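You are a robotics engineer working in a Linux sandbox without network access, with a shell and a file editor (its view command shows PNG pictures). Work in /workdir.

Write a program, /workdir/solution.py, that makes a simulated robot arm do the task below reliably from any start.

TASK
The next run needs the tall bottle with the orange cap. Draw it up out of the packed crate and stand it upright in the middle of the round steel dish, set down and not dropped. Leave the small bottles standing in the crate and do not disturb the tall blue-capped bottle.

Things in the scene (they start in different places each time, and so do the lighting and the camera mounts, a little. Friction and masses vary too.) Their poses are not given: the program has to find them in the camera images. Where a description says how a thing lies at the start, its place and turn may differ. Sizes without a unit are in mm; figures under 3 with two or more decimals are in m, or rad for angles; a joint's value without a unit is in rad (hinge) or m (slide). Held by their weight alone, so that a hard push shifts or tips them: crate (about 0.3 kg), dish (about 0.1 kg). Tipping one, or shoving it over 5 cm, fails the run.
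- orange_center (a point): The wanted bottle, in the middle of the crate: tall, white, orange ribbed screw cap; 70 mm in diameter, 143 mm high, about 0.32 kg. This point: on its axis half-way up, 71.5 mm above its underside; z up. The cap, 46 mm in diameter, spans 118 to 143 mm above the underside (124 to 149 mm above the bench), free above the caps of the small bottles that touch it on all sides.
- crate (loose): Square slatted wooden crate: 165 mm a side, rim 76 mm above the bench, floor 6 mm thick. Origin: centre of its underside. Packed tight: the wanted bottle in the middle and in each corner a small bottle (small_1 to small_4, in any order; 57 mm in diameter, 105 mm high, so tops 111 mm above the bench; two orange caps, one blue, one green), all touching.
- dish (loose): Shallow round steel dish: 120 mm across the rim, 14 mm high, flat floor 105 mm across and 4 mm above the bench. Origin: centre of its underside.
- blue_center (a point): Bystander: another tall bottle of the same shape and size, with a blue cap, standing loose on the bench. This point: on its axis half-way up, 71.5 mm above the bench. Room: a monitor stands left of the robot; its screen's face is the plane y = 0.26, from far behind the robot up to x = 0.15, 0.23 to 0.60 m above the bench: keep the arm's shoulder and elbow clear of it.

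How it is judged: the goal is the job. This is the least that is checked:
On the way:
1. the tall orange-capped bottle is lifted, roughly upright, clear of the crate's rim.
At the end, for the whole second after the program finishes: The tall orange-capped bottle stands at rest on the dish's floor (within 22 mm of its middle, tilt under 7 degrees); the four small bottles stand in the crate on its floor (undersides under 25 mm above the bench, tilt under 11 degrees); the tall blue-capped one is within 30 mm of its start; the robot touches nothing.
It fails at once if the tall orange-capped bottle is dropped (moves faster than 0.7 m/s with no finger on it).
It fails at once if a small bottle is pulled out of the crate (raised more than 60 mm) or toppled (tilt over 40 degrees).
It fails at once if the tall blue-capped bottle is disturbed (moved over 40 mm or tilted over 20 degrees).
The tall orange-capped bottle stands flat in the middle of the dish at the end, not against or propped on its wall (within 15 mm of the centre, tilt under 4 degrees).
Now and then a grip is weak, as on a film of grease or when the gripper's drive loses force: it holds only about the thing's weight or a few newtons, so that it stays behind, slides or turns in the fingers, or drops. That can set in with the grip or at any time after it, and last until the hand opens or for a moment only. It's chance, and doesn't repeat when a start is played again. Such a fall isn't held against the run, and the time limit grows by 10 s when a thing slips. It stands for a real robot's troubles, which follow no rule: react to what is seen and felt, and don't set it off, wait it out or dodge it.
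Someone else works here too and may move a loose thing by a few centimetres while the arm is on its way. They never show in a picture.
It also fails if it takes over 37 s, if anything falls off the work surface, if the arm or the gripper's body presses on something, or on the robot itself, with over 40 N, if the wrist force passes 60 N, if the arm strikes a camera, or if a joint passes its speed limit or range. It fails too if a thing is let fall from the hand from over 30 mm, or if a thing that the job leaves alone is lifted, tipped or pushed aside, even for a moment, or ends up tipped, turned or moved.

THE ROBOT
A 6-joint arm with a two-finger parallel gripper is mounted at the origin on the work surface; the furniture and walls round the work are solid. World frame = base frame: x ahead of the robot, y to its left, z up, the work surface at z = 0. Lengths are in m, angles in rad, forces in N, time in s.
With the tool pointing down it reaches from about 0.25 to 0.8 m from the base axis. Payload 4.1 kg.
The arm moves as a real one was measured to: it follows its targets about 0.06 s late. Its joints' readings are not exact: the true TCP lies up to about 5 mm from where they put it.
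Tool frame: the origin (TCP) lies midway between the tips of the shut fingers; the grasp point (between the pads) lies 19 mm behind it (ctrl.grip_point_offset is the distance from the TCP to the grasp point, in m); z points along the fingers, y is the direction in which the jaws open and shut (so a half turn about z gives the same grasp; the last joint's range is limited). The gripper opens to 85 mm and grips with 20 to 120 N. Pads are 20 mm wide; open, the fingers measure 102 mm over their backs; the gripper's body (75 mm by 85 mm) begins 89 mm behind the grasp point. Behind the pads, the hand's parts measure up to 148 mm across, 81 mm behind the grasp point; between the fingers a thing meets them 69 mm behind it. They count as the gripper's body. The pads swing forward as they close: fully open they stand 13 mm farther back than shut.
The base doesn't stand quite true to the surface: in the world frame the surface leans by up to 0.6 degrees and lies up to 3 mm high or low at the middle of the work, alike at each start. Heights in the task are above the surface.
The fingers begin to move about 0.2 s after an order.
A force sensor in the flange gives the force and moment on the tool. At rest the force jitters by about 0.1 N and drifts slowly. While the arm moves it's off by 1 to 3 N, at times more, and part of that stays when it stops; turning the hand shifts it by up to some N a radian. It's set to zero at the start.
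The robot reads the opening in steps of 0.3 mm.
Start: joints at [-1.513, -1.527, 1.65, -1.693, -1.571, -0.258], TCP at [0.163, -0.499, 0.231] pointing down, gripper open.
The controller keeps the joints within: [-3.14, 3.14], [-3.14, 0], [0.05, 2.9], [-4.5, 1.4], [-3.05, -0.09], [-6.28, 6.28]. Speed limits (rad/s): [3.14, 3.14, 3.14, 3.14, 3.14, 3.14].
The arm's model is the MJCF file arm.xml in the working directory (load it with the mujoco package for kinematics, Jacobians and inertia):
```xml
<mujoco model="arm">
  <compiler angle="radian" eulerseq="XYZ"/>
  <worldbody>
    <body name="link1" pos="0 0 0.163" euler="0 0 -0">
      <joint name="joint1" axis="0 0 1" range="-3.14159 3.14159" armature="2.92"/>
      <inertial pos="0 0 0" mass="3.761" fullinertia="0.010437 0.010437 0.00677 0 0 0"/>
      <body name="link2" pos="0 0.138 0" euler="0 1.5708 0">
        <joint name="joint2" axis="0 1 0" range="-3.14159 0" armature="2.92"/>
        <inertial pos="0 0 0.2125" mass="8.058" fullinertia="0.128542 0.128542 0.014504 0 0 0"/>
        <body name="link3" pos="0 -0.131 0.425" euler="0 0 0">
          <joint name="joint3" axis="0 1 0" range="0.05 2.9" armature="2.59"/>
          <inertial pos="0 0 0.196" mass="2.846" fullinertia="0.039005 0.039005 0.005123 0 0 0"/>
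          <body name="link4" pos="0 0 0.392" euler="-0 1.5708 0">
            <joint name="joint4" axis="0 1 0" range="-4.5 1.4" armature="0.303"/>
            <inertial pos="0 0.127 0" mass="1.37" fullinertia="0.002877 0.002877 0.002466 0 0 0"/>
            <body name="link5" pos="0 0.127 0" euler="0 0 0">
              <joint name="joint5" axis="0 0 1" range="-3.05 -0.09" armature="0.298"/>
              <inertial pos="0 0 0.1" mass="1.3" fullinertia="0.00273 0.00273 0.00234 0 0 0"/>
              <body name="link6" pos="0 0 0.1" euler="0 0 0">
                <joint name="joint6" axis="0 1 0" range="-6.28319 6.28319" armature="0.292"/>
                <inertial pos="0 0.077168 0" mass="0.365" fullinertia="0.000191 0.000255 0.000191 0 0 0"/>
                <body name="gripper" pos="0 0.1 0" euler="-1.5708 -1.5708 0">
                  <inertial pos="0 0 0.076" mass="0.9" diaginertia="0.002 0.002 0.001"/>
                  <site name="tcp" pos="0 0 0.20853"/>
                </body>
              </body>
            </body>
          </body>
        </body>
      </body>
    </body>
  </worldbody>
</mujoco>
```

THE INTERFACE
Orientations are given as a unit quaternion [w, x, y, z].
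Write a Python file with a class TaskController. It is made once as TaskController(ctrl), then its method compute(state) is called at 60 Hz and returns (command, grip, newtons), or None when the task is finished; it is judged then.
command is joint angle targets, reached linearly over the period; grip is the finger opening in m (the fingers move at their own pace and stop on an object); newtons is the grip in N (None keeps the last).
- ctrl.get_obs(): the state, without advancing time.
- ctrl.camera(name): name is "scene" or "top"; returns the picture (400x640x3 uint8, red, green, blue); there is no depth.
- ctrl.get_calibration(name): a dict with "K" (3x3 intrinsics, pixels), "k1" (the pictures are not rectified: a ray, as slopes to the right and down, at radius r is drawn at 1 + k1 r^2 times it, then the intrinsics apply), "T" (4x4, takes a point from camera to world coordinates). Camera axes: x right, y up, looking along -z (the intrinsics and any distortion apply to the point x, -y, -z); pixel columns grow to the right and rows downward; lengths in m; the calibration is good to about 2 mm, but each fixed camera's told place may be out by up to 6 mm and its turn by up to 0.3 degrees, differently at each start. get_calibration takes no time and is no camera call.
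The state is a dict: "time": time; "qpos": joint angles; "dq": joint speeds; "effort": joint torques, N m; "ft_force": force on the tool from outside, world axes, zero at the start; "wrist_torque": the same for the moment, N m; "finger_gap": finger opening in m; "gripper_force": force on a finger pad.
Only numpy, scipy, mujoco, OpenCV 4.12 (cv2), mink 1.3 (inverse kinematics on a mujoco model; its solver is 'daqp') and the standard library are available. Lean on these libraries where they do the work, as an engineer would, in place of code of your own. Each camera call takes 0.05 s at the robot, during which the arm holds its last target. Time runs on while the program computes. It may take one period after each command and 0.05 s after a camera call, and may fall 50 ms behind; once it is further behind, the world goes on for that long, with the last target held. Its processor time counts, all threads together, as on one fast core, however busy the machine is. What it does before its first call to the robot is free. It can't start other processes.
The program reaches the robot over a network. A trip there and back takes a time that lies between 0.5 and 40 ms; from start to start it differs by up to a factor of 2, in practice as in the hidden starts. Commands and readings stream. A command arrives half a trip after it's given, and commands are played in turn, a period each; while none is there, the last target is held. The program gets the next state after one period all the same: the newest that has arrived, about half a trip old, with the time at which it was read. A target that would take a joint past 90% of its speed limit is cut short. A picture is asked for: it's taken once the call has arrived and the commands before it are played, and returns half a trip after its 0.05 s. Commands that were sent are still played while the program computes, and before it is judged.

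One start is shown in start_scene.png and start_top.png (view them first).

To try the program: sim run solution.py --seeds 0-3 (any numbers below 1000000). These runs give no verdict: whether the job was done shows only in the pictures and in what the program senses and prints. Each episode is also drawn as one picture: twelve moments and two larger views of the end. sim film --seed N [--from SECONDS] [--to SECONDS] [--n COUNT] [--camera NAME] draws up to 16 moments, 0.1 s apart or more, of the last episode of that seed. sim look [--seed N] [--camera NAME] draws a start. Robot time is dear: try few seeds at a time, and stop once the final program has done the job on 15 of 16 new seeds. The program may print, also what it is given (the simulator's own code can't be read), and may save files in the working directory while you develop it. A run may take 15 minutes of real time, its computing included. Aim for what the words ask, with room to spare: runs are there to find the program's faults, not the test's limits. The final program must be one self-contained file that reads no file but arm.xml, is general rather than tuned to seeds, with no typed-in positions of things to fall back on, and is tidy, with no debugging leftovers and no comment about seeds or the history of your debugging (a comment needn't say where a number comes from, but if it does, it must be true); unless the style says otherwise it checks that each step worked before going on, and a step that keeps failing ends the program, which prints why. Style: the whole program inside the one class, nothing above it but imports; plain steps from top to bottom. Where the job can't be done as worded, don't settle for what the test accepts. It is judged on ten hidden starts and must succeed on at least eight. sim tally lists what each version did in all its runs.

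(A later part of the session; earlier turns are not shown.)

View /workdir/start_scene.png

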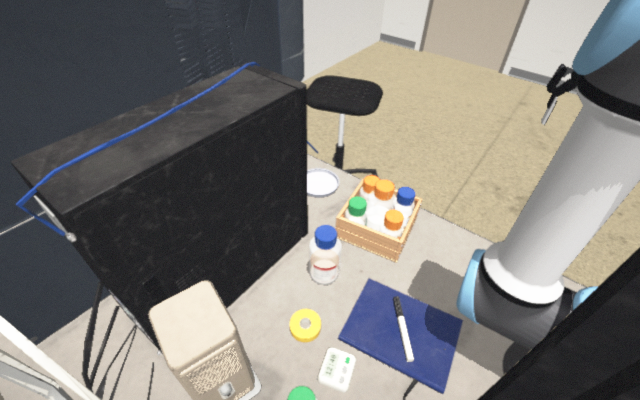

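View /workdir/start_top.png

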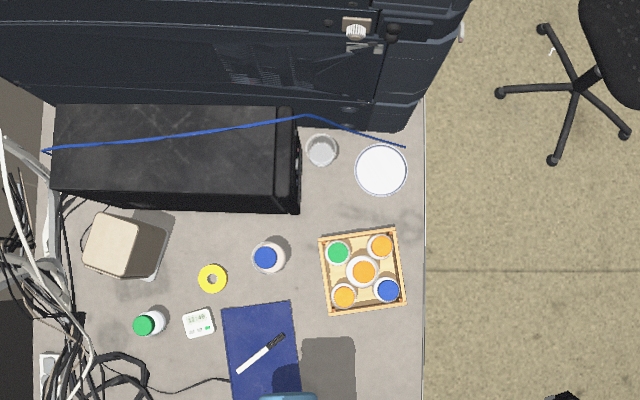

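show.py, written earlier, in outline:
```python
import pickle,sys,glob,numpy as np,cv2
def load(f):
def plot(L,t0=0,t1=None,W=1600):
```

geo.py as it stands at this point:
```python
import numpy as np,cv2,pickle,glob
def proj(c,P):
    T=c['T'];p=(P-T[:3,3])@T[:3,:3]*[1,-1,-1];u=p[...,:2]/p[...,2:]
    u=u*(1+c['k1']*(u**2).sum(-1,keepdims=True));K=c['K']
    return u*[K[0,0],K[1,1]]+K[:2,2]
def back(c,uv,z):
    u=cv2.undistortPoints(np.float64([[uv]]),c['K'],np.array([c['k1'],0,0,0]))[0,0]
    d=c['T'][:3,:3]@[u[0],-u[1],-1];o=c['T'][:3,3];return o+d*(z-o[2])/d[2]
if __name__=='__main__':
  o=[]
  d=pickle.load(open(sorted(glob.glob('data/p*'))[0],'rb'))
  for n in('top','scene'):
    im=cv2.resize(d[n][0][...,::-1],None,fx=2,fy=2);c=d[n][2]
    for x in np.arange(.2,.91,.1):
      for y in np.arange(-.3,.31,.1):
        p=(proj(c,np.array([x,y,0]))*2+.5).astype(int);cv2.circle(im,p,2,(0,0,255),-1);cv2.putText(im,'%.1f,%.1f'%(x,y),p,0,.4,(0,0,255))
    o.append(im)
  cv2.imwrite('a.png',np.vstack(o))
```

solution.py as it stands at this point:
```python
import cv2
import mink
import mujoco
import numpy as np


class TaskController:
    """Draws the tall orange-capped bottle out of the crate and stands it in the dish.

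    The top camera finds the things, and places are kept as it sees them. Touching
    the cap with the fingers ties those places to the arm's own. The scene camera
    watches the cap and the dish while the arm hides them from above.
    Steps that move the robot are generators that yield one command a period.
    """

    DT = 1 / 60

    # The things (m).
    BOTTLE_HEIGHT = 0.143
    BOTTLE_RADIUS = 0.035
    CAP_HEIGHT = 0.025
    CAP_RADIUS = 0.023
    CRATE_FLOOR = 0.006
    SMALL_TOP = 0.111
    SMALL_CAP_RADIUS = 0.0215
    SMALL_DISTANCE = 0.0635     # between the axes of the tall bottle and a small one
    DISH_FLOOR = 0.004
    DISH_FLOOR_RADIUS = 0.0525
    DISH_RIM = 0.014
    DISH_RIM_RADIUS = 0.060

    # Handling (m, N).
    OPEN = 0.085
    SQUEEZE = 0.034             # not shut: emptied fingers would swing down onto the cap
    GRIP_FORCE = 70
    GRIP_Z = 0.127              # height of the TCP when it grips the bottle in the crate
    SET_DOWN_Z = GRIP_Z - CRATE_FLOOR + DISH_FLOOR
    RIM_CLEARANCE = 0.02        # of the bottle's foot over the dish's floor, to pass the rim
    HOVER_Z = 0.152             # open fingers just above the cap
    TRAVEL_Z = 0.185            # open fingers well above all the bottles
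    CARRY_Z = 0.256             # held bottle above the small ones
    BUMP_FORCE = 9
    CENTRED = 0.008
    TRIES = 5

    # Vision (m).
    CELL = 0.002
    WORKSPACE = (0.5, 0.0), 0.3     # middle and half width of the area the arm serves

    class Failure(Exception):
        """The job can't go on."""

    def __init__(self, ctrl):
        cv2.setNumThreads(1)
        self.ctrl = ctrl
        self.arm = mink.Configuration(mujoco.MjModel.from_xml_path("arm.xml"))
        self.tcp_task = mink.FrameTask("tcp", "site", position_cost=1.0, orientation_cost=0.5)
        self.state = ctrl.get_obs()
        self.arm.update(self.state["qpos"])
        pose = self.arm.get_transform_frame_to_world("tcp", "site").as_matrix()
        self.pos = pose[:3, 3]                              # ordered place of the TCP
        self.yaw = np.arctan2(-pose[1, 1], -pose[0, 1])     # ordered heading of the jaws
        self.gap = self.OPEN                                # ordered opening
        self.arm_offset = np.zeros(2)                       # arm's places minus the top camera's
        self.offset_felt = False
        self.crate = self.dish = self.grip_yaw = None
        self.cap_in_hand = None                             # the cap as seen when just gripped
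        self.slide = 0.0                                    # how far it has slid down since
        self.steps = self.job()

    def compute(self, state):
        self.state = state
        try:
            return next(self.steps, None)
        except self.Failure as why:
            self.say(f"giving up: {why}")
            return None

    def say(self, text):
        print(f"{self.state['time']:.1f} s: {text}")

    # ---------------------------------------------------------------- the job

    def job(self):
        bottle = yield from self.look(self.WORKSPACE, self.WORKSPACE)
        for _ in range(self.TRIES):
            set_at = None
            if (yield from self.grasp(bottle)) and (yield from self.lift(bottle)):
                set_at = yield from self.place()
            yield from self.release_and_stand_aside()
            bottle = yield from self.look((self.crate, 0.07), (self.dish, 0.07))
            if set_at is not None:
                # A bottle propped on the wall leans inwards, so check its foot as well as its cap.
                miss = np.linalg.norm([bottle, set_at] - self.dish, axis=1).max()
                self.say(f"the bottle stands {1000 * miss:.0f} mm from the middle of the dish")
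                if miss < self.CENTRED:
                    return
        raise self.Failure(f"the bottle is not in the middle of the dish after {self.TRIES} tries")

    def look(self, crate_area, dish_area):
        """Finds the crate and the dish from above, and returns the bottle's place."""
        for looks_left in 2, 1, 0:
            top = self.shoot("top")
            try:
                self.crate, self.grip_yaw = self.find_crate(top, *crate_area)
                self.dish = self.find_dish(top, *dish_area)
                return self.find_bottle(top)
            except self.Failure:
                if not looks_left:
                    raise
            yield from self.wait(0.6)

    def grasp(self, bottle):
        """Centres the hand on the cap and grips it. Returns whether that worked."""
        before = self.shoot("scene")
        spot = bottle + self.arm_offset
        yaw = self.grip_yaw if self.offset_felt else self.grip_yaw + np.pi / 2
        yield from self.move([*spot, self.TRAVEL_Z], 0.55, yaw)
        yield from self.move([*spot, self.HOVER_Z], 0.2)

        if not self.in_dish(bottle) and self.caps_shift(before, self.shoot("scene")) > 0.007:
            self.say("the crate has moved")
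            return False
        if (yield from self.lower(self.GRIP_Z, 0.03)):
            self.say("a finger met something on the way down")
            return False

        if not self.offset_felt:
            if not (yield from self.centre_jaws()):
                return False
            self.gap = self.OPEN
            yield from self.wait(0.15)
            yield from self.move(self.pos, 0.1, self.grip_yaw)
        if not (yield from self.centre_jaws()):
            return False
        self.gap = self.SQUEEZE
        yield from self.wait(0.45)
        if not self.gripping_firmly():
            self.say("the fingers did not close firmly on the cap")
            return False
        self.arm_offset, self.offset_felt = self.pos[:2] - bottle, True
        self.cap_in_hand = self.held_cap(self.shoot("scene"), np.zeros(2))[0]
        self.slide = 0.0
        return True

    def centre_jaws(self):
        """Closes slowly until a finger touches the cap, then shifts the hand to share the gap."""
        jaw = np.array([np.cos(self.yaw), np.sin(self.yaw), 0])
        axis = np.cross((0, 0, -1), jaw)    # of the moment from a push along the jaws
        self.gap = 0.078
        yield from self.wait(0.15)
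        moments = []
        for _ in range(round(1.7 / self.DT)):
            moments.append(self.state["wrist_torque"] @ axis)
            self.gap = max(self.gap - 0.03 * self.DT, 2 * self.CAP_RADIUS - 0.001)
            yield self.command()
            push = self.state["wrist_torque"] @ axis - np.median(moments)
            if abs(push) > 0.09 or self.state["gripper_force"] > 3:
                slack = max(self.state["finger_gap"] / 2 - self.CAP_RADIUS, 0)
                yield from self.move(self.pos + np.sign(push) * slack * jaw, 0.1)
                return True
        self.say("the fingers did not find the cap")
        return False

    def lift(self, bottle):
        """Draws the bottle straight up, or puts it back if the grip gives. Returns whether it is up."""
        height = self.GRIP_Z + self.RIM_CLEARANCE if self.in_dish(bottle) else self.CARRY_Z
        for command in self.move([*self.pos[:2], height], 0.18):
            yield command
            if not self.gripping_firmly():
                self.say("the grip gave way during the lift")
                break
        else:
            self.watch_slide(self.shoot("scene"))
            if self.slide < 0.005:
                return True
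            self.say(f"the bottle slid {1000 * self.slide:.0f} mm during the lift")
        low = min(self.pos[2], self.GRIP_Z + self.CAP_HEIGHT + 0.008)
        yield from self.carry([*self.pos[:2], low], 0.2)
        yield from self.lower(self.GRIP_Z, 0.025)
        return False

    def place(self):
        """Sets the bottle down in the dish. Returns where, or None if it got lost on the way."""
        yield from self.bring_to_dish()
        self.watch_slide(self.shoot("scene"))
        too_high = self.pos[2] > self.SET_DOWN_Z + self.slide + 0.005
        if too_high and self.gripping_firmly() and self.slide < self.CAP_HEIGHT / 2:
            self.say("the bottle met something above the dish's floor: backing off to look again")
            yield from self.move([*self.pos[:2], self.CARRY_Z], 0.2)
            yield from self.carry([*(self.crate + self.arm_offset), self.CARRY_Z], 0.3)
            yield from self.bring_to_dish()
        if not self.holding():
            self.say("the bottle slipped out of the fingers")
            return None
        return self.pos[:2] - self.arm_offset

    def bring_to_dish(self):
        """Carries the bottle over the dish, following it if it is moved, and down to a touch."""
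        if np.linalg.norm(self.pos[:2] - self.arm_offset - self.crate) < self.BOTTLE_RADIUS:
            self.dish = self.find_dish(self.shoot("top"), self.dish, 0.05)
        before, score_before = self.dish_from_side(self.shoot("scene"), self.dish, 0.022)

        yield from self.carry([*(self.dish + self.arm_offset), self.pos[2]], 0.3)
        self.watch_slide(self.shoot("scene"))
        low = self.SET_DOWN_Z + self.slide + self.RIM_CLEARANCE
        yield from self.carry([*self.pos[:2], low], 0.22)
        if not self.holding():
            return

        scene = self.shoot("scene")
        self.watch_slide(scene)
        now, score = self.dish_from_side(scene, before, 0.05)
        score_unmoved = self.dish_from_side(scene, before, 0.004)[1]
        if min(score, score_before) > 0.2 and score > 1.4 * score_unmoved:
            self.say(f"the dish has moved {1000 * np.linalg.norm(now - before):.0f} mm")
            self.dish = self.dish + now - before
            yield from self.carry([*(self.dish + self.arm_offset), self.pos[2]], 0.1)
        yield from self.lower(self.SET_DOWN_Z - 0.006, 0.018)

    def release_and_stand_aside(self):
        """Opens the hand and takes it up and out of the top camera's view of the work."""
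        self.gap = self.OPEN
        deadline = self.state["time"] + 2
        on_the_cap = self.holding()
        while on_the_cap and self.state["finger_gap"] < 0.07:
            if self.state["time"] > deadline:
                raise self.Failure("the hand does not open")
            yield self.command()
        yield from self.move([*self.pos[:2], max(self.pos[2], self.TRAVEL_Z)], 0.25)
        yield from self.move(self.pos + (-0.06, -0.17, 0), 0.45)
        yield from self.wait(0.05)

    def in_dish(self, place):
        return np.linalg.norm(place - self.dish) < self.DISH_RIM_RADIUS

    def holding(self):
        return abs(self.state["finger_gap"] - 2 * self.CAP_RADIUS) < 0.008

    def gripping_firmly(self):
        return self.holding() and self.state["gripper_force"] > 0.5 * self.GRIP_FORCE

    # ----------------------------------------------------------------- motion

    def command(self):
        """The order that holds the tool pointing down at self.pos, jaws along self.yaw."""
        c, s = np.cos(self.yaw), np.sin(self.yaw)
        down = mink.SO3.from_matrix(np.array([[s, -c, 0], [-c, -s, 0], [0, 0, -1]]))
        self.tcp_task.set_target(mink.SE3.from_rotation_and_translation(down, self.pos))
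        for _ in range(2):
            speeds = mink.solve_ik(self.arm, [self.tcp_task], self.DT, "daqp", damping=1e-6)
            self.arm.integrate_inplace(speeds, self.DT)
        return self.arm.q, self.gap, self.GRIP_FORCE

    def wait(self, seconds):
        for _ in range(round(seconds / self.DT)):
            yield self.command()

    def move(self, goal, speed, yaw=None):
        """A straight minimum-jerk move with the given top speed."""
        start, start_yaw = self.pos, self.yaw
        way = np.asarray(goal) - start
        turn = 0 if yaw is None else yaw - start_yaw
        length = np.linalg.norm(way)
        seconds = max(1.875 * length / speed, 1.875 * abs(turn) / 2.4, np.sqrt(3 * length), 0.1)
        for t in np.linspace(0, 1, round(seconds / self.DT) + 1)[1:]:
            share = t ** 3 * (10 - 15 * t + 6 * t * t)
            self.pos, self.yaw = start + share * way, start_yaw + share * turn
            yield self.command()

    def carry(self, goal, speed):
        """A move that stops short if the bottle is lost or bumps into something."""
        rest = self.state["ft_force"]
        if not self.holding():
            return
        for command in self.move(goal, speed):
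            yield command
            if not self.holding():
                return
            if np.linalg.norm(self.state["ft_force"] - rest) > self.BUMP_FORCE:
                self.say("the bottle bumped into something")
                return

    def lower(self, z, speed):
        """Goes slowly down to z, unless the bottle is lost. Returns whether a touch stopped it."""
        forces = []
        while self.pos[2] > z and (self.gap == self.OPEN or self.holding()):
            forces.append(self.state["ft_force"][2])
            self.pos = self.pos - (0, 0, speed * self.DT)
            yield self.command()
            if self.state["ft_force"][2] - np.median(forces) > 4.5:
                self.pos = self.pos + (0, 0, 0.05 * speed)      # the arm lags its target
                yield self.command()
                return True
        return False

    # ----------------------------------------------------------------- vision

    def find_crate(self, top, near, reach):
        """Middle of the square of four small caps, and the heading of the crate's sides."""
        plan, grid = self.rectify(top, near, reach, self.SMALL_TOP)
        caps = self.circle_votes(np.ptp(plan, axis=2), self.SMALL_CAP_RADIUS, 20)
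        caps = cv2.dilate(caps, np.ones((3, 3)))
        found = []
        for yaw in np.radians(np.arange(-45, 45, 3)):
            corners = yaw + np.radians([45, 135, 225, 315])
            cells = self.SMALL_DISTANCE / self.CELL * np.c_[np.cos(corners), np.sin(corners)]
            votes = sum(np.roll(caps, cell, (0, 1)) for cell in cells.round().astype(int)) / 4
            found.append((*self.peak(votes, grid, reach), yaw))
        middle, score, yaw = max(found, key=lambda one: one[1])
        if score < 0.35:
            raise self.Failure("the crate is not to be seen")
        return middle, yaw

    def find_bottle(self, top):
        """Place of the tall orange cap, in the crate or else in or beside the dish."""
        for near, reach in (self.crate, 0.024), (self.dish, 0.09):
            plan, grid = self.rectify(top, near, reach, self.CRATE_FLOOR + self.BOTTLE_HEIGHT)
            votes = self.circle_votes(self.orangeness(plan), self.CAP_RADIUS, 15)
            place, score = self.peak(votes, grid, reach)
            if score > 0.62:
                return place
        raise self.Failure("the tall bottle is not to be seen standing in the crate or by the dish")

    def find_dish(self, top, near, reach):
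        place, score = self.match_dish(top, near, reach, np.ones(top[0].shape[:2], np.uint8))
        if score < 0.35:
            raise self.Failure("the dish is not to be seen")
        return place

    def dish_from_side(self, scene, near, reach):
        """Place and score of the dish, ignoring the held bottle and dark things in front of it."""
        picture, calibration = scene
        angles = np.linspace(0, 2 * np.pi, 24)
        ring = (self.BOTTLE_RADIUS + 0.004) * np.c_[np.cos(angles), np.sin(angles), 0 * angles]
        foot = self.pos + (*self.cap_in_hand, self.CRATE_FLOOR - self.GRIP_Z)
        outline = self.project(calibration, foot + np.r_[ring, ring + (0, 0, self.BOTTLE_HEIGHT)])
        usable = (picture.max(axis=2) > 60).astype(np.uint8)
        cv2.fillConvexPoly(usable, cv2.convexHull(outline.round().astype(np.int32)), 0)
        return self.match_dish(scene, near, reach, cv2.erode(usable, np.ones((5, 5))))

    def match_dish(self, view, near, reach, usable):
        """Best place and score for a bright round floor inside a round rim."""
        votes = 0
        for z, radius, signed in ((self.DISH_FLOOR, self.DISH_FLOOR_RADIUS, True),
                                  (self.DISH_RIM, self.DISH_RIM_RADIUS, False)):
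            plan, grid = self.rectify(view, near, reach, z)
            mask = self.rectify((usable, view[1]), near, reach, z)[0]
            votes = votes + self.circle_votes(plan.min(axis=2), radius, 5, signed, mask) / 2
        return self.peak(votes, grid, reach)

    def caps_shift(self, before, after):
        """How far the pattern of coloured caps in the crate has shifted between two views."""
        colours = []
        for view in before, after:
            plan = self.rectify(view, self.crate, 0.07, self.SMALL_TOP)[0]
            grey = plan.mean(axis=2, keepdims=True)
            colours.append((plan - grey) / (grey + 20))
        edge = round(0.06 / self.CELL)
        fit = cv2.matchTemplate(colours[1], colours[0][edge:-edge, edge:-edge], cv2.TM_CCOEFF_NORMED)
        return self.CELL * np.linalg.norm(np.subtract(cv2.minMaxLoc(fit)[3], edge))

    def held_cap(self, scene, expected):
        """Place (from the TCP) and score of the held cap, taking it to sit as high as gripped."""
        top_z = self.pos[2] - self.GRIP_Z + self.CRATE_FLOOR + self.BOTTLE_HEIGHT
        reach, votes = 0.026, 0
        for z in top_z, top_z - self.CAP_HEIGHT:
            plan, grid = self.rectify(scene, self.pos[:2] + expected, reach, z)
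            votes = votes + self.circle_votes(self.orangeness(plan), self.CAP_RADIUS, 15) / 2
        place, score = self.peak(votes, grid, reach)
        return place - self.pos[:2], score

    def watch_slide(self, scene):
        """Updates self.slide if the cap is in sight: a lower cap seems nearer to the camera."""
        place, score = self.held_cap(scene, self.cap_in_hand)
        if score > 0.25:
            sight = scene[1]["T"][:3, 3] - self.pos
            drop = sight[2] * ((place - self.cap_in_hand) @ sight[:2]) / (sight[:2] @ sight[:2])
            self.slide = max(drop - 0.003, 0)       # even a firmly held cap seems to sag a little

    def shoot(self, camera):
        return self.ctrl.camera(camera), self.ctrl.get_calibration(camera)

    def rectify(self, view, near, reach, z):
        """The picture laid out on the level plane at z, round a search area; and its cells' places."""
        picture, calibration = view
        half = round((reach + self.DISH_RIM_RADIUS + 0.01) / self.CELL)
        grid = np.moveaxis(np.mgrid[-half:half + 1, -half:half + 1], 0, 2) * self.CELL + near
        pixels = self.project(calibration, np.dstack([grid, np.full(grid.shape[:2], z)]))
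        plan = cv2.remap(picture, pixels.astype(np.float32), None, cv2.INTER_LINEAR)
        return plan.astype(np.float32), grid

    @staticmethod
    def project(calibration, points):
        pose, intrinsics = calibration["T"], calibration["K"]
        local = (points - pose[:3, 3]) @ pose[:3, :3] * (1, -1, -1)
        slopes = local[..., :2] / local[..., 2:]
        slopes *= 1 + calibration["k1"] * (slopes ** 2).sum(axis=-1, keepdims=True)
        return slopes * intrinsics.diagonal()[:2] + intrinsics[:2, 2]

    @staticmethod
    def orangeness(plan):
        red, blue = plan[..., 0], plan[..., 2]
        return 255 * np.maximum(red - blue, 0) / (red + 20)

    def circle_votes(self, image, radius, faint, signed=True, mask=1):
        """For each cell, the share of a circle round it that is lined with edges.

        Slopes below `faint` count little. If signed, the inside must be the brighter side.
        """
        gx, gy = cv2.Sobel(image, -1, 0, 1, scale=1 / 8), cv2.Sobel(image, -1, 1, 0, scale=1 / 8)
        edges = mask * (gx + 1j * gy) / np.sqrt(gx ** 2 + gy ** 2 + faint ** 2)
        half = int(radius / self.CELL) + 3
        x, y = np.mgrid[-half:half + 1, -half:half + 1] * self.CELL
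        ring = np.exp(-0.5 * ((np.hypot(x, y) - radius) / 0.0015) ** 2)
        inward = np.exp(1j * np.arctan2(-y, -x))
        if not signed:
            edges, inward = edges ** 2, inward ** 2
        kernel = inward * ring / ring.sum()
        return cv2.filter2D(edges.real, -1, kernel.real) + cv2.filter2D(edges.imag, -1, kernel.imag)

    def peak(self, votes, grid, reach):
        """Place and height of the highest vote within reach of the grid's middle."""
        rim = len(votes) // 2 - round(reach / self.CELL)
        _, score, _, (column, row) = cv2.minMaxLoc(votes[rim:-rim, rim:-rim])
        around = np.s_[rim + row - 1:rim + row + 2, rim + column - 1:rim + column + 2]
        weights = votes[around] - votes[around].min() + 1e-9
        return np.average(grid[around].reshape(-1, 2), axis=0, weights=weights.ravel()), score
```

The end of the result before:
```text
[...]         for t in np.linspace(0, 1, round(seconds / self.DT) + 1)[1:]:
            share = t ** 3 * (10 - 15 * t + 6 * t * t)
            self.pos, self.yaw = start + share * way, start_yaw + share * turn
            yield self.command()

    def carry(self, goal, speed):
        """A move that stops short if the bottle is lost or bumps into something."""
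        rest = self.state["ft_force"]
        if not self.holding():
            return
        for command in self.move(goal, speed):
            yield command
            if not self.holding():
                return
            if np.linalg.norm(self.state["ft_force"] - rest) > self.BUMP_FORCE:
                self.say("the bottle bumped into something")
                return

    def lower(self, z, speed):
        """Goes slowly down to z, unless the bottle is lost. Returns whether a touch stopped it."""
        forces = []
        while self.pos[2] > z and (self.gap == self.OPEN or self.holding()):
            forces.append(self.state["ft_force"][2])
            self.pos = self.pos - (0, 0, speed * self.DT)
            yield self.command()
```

```bash
cd /workdir; python - <<'E'
s=open('solution.py').read()
def R(a,b):
    global s
    assert s.count(a)==1,a
    s=s.replace(a,b)
R('self.shoot("top"), self.dish, 0.05)','self.shoot("top"), self.dish, self.MAX_SHIFT)')
R("self.look((self.crate, 0.07), (self.dish, 0.07))","self.look((self.crate, self.MAX_SHIFT), (self.dish, self.MAX_SHIFT))")
R("    CELL = 0.002\n","    CELL = 0.002\n    MAX_SHIFT = 0.07                # how far from its last place a thing is looked for\n")
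R('''        yield from self.carry([*(self.dish + self.arm_offset), self.pos[2]], 0.3)
''','''        yield from self.carry_over(self.dish)
''')
R("yield from self.carry([*(self.crate + self.arm_offset), self.CARRY_Z], 0.3)","yield from self.carry_over(self.crate)")
R("yield from self.carry([*(self.dish + self.arm_offset), self.pos[2]], 0.1)","yield from self.carry_over(self.dish, 0.1)")
R(s[s.index("    def carry(self"):s.index("    def lower(")],'''    def carry(self, goal, speed):
        """A move that stops short if the bottle is lost or bumps. Returns whether it bumped."""
        rest = self.state["ft_force"]
        if not self.holding():
            return False
        for command in self.move(goal, speed):
            yield command
            if not self.holding():
                break
            if np.linalg.norm(self.state["ft_force"] - rest) > self.BUMP_FORCE:
                self.say("the bottle bumped into something")
                return True
        return False

    def carry_over(self, place, speed=0.3):
        """Carries the bottle level to above a place, going higher if it bumps."""
        for _ in range(3):
            if not (yield from self.carry([*(place + self.arm_offset), self.pos[2]], speed)):
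                return
            yield from self.move(self.pos + (0, 0, 0.015), 0.1)
        raise self.Failure("the bottle keeps bumping into something")

''')
open('solution.py','w').write(s)
E
sim run solution.py --seeds 1000-1007 | sed 's/peaks (.*limit)://' | grep -v printed:;sim run solution.py --seeds 1008-1015 | sed 's/peaks (.*limit)://' | grep -v printed:
```

```text
seed 1000: ran (16.19 s, 0.13 s of it while the program computed)
   {'wrist_N': 12.99, 'joint_speed': 0.75}; upsets: ['dish was moved 30 mm at 1.5 s']
    14.8 s: the bottle stands 2 mm from the middle of the dish
seed 1001: stopped at 16.56 s: the arm or the gripper's body pressed on something with over 40 N (gripper body on sampler_2_c9) (16.56 s, 0.12 s of it while the program computed)
   {'wrist_N': 53.72, 'joint_speed': 0.75}; upsets: ['dish was moved 31 mm at 11.3 s']
    12.5 s: the bottle met something above the dish's floor: backing off to look again
    16.5 s: the bottle bumped into something
seed 1002: ran (15.88 s, 0.13 s of it while the program computed)
   {'wrist_N': 12.06, 'joint_speed': 0.75}
    14.5 s: the bottle stands 1 mm from the middle of the dish
seed 1003: ran (15.93 s, 0.13 s of it while the program computed)
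   {'wrist_N': 15.51, 'joint_speed': 0.75}; upsets: ['dish was moved 34 mm at 1.7 s']
    14.6 s: the bottle stands 2 mm from the middle of the dish
seed 1004: ran (21.68 s, 0.12 s of it while the program computed)
   {'wrist_N': 16.47, 'joint_speed': 0.75}; upsets: ['dish was moved 32 mm at 2.1 s']
    7.7 s: the grip gave way during the lift
    20.3 s: the bottle stands 2 mm from the middle of the dish
seed 1005: ran (15.74 s, 0.12 s of it while the program computed)
   {'wrist_N': 14.76, 'joint_speed': 0.75}
    14.3 s: the bottle stands 3 mm from the middle of the dish
seed 1006: ran (22.07 s, 0.14 s of it while the program computed)
   {'wrist_N': 18.39, 'joint_speed': 0.75}; upsets: ['dish was moved 27 mm at 11.3 s']
    12.5 s: the bottle met something above the dish's floor: backing off to look again
    20.7 s: the bottle stands 2 mm from the middle of the dish
seed 1007: stopped at 13.92 s: the arm or the gripper's body pressed on something with over 40 N (gripper body on pump_2_c5) (13.92 s, 0.15 s of it while the program computed)
   {'wrist_N': 44.58, 'joint_speed': 0.75}; upsets: ['dish was moved 19 mm at 2.3 s']
seed 1000 drawn, picture: /workdir/pics/film_43_1000.png
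seed 1001 drawn, picture: /workdir/pics/film_43_1001.png
seed 1002 drawn, picture: /workdir/pics/film_43_1002.png
seed 1003 drawn, picture: /workdir/pics/film_43_1003.png
seed 1004 drawn, picture: /workdir/pics/film_43_1004.png
seed 1005 drawn, picture: /workdir/pics/film_43_1005.png
seed 1006 drawn, picture: /workdir/pics/film_43_1006.png
seed 1007 drawn, picture: /workdir/pics/film_43_1007.png
8 run
seed 1008: stopped at 10.62 s: the arm or the gripper's body pressed on something with over 40 N (gripper body on sampler_2_c9) (10.62 s, 0.13 s of it while the program computed)
   {'wrist_N': 43.08, 'joint_speed': 0.75}; upsets: ['dish was moved 19 mm at 2.1 s']
    10.6 s: the bottle bumped into something
seed 1009: ran (16.11 s, 0.12 s of it while the program computed)
   {'wrist_N': 16.07, 'joint_speed': 0.75}; upsets: ['dish was moved 32 mm at 2.0 s']
    14.7 s: the bottle stands 2 mm from the middle of the dish
seed 1010: ran (16.16 s, 0.13 s of it while the program computed)
   {'wrist_N': 14.75, 'joint_speed': 0.75}
    14.8 s: the bottle stands 3 mm from the middle of the dish
seed 1011: ran (15.81 s, 0.12 s of it while the program computed)
   {'wrist_N': 16.92, 'joint_speed': 0.75}; upsets: ['dish was moved 32 mm at 2.8 s']
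    14.4 s: the bottle stands 2 mm from the middle of the dish
seed 1012: ran (22.06 s, 0.13 s of it while the program computed)
   {'wrist_N': 17.36, 'joint_speed': 0.75}
    7.7 s: the grip gave way during the lift
    20.7 s: the bottle stands 2 mm from the middle of the dish
seed 1013: stopped at 10.53 s: the arm or the gripper's body pressed on something with over 40 N (gripper body on sampler_2_c5) (10.53 s, 0.12 s of it while the program computed)
   {'wrist_N': 45.6, 'joint_speed': 0.75}; upsets: ['dish was moved 30 mm at 7.2 s']
    10.5 s: the bottle bumped into something
seed 1014: ran (16.07 s, 0.13 s of it while the program computed)
   {'wrist_N': 16.29, 'joint_speed': 0.75}
    14.7 s: the bottle stands 3 mm from the middle of the dish
seed 1015: ran (15.2 s, 0.13 s of it while the program computed)
   {'wrist_N': 16.44, 'joint_speed': 0.75}; upsets: ['dish was moved 29 mm at 2.6 s']
    13.8 s: the bottle stands 1 mm from the middle of the dish
seed 1008 drawn, picture: /workdir/pics/film_51_1008.png
seed 1009 drawn, picture: /workdir/pics/film_51_1009.png
seed 1010 drawn, picture: /workdir/pics/film_51_1010.png
seed 1011 drawn, picture: /workdir/pics/film_51_1011.png
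seed 1012 drawn, picture: /workdir/pics/film_51_1012.png
seed 1013 drawn, picture: /workdir/pics/film_51_1013.png
seed 1014 drawn, picture: /workdir/pics/film_51_1014.png
seed 1015 drawn, picture: /workdir/pics/film_51_1015.png
8 run
```

View /workdir/pics/film_51_1013.png

View /workdir/pics/film_43_1007.png

```bash
cd /workdir; python - <<'E'
from show import *; from solution import TaskController as T; from geo import *
s=T.__new__(T);np.set_printoptions(precision=3,suppress=True)
for f in sorted(glob.glob('*/r1*')):
  L,P=load(f);i=L['pos'][:,0].argmax();print(L['pos'][i,:2],round(np.degrees(L['yaw'][i])),end='; ')
pic,c=P[0][2]
im=cv2.resize((255*(pic[0:200,240:500,::-1]/255.)**.5).astype('u1'),None,fx=5,fy=5,interpolation=cv2.INTER_CUBIC)
for x in(.70,.75):
 for y in(0,-.1,-.2):
  for z in(0,.2,.4,.6):
    p=((proj(c,np.array([x,y,z]))-(240,0))*5+2).astype(int);cv2.circle(im,p,3,(0,0,255) if x>.72 else (0,255,0),-1);cv2.putText(im,'%.1f'%z,p,0,.4,(0,0,255))
im2=cv2.resize((255*(P[1][2][0][0:200,150:410,::-1]/255.)**.5).astype('u1'),None,fx=5,fy=5,interpolation=cv2.INTER_CUBIC)
cv2.imwrite('a.png',np.vstack([im,im2]))
E
```

View /workdir/a.png

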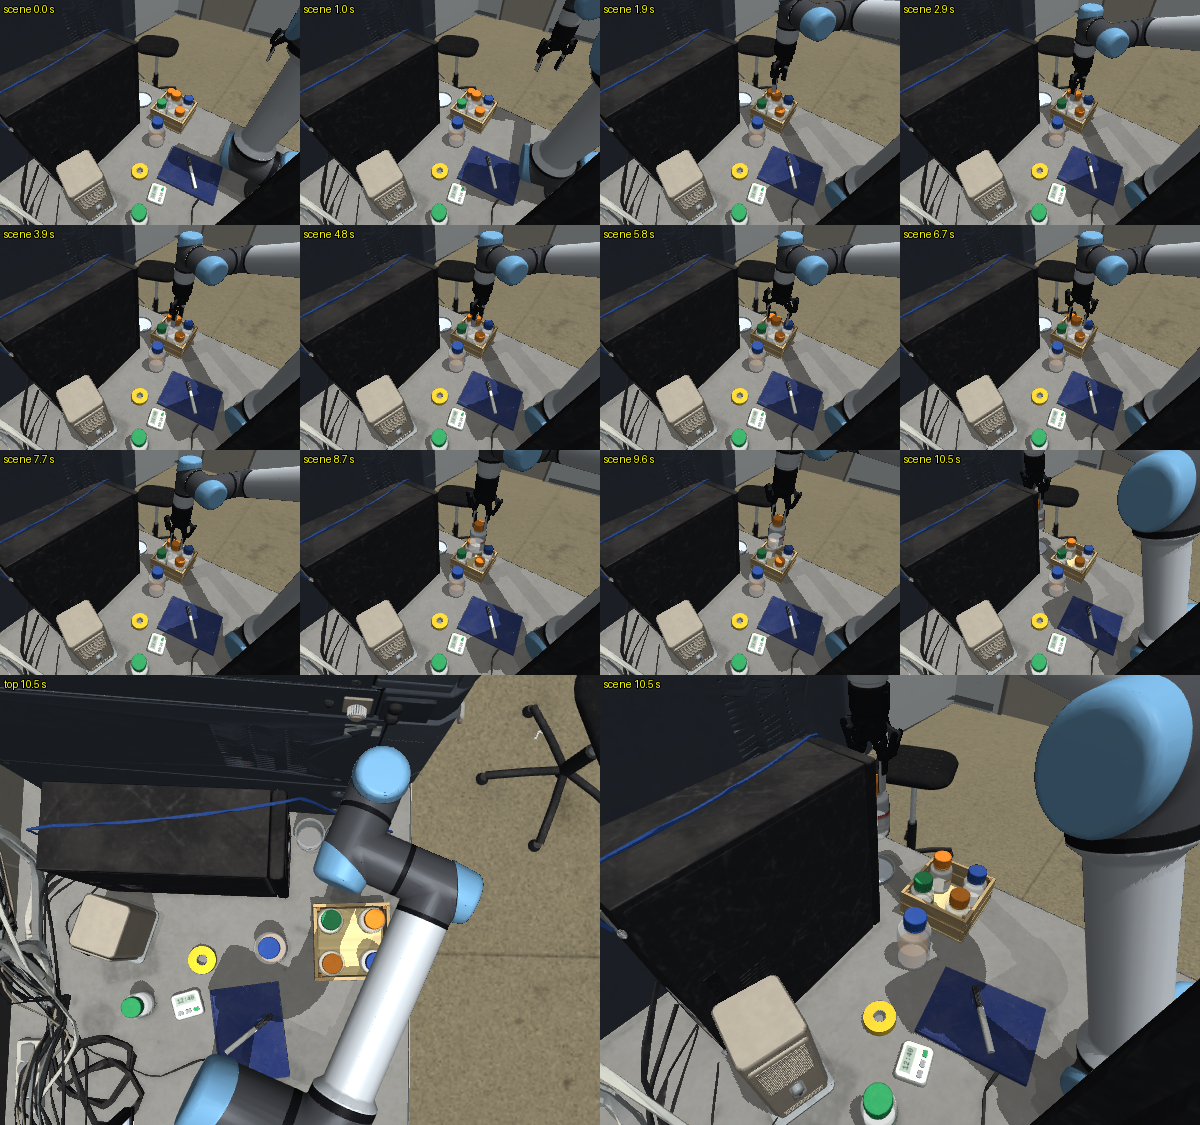

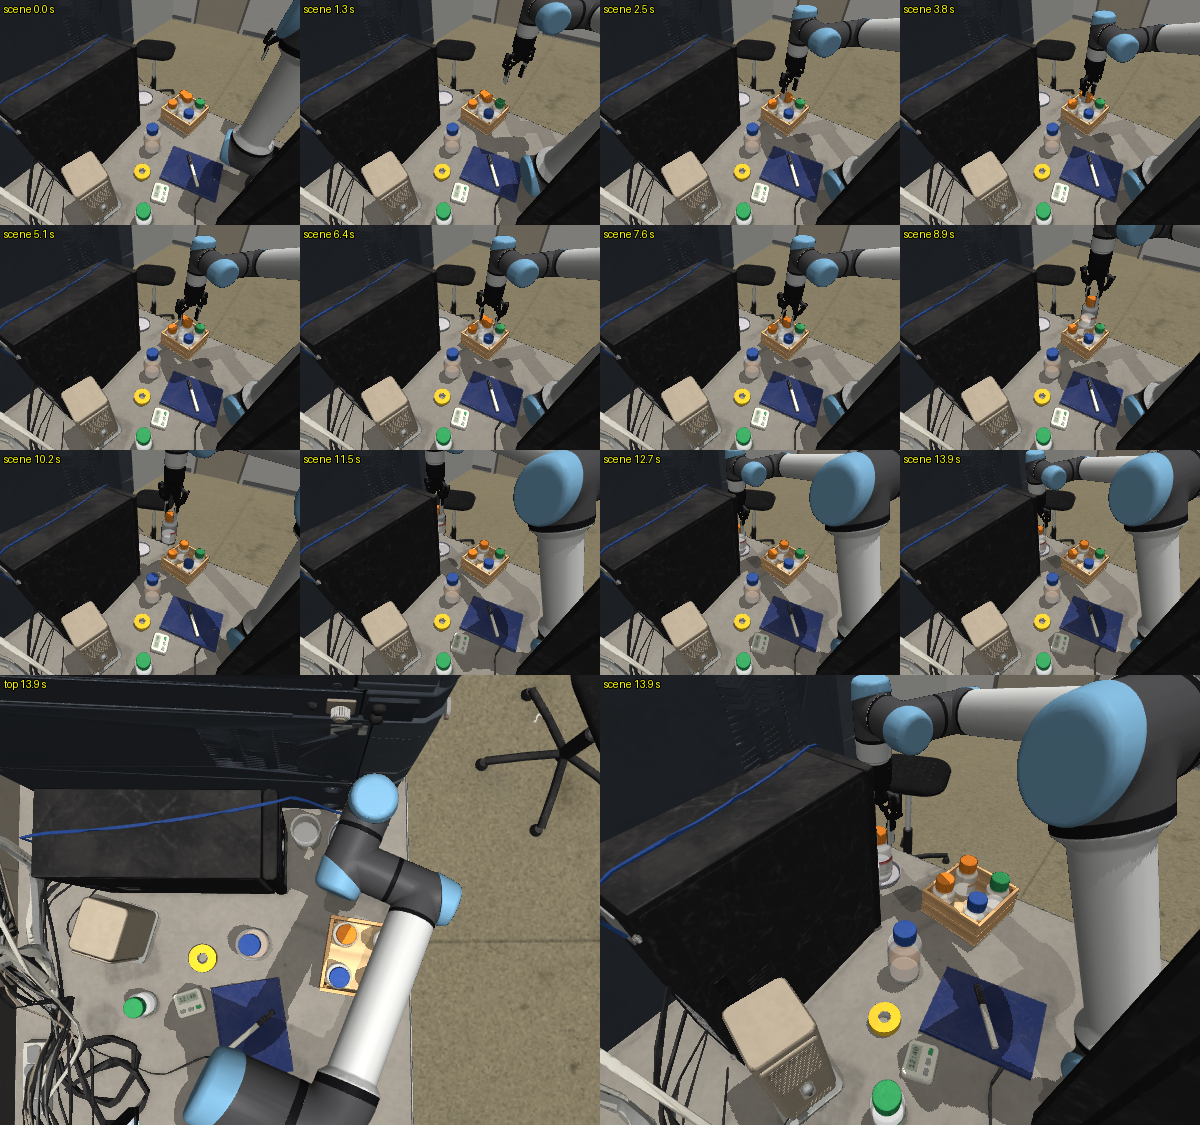

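```text
[ 0.675 -0.181] -9; [ 0.667 -0.175] 12; [ 0.632 -0.179] -15; [ 0.659 -0.183] 3; [ 0.657 -0.172] 3; [ 0.641 -0.175] -5; [ 0.612 -0.114] -1; [ 0.593 -0.163] -11; [ 0.611 -0.136] 1; [ 0.654 -0.185] -3; [ 0.615 -0.112] 3; [ 0.63  -0.153] -15; [ 0.63  -0.118] -9; [ 0.666 -0.175] -6; [ 0.661 -0.165] -6; [ 0.452 -0.142] 93; [ 0.657 -0.172] 3; [ 0.657 -0.172] 3; [ 0.654 -0.185] 3; [ 0.654 -0.167] -9; [ 0.669 -0.166] 0; [ 0.646 -0.124] -12; [ 0.63  -0.181] -3; [ 0.668 -0.16 ] 9; [ 0.621 -0.177] -9; [ 0.653 -0.192] -6; [ 0.657 -0.156] -6; [ 0.677 -0.137] -9; [ 0.639 -0.164] -15; [ 0.675 -0.181] -9; [ 0.667 -0.176] 12; [ 0.672 -0.186] -15; [ 0.638 -0.184] -3;
```

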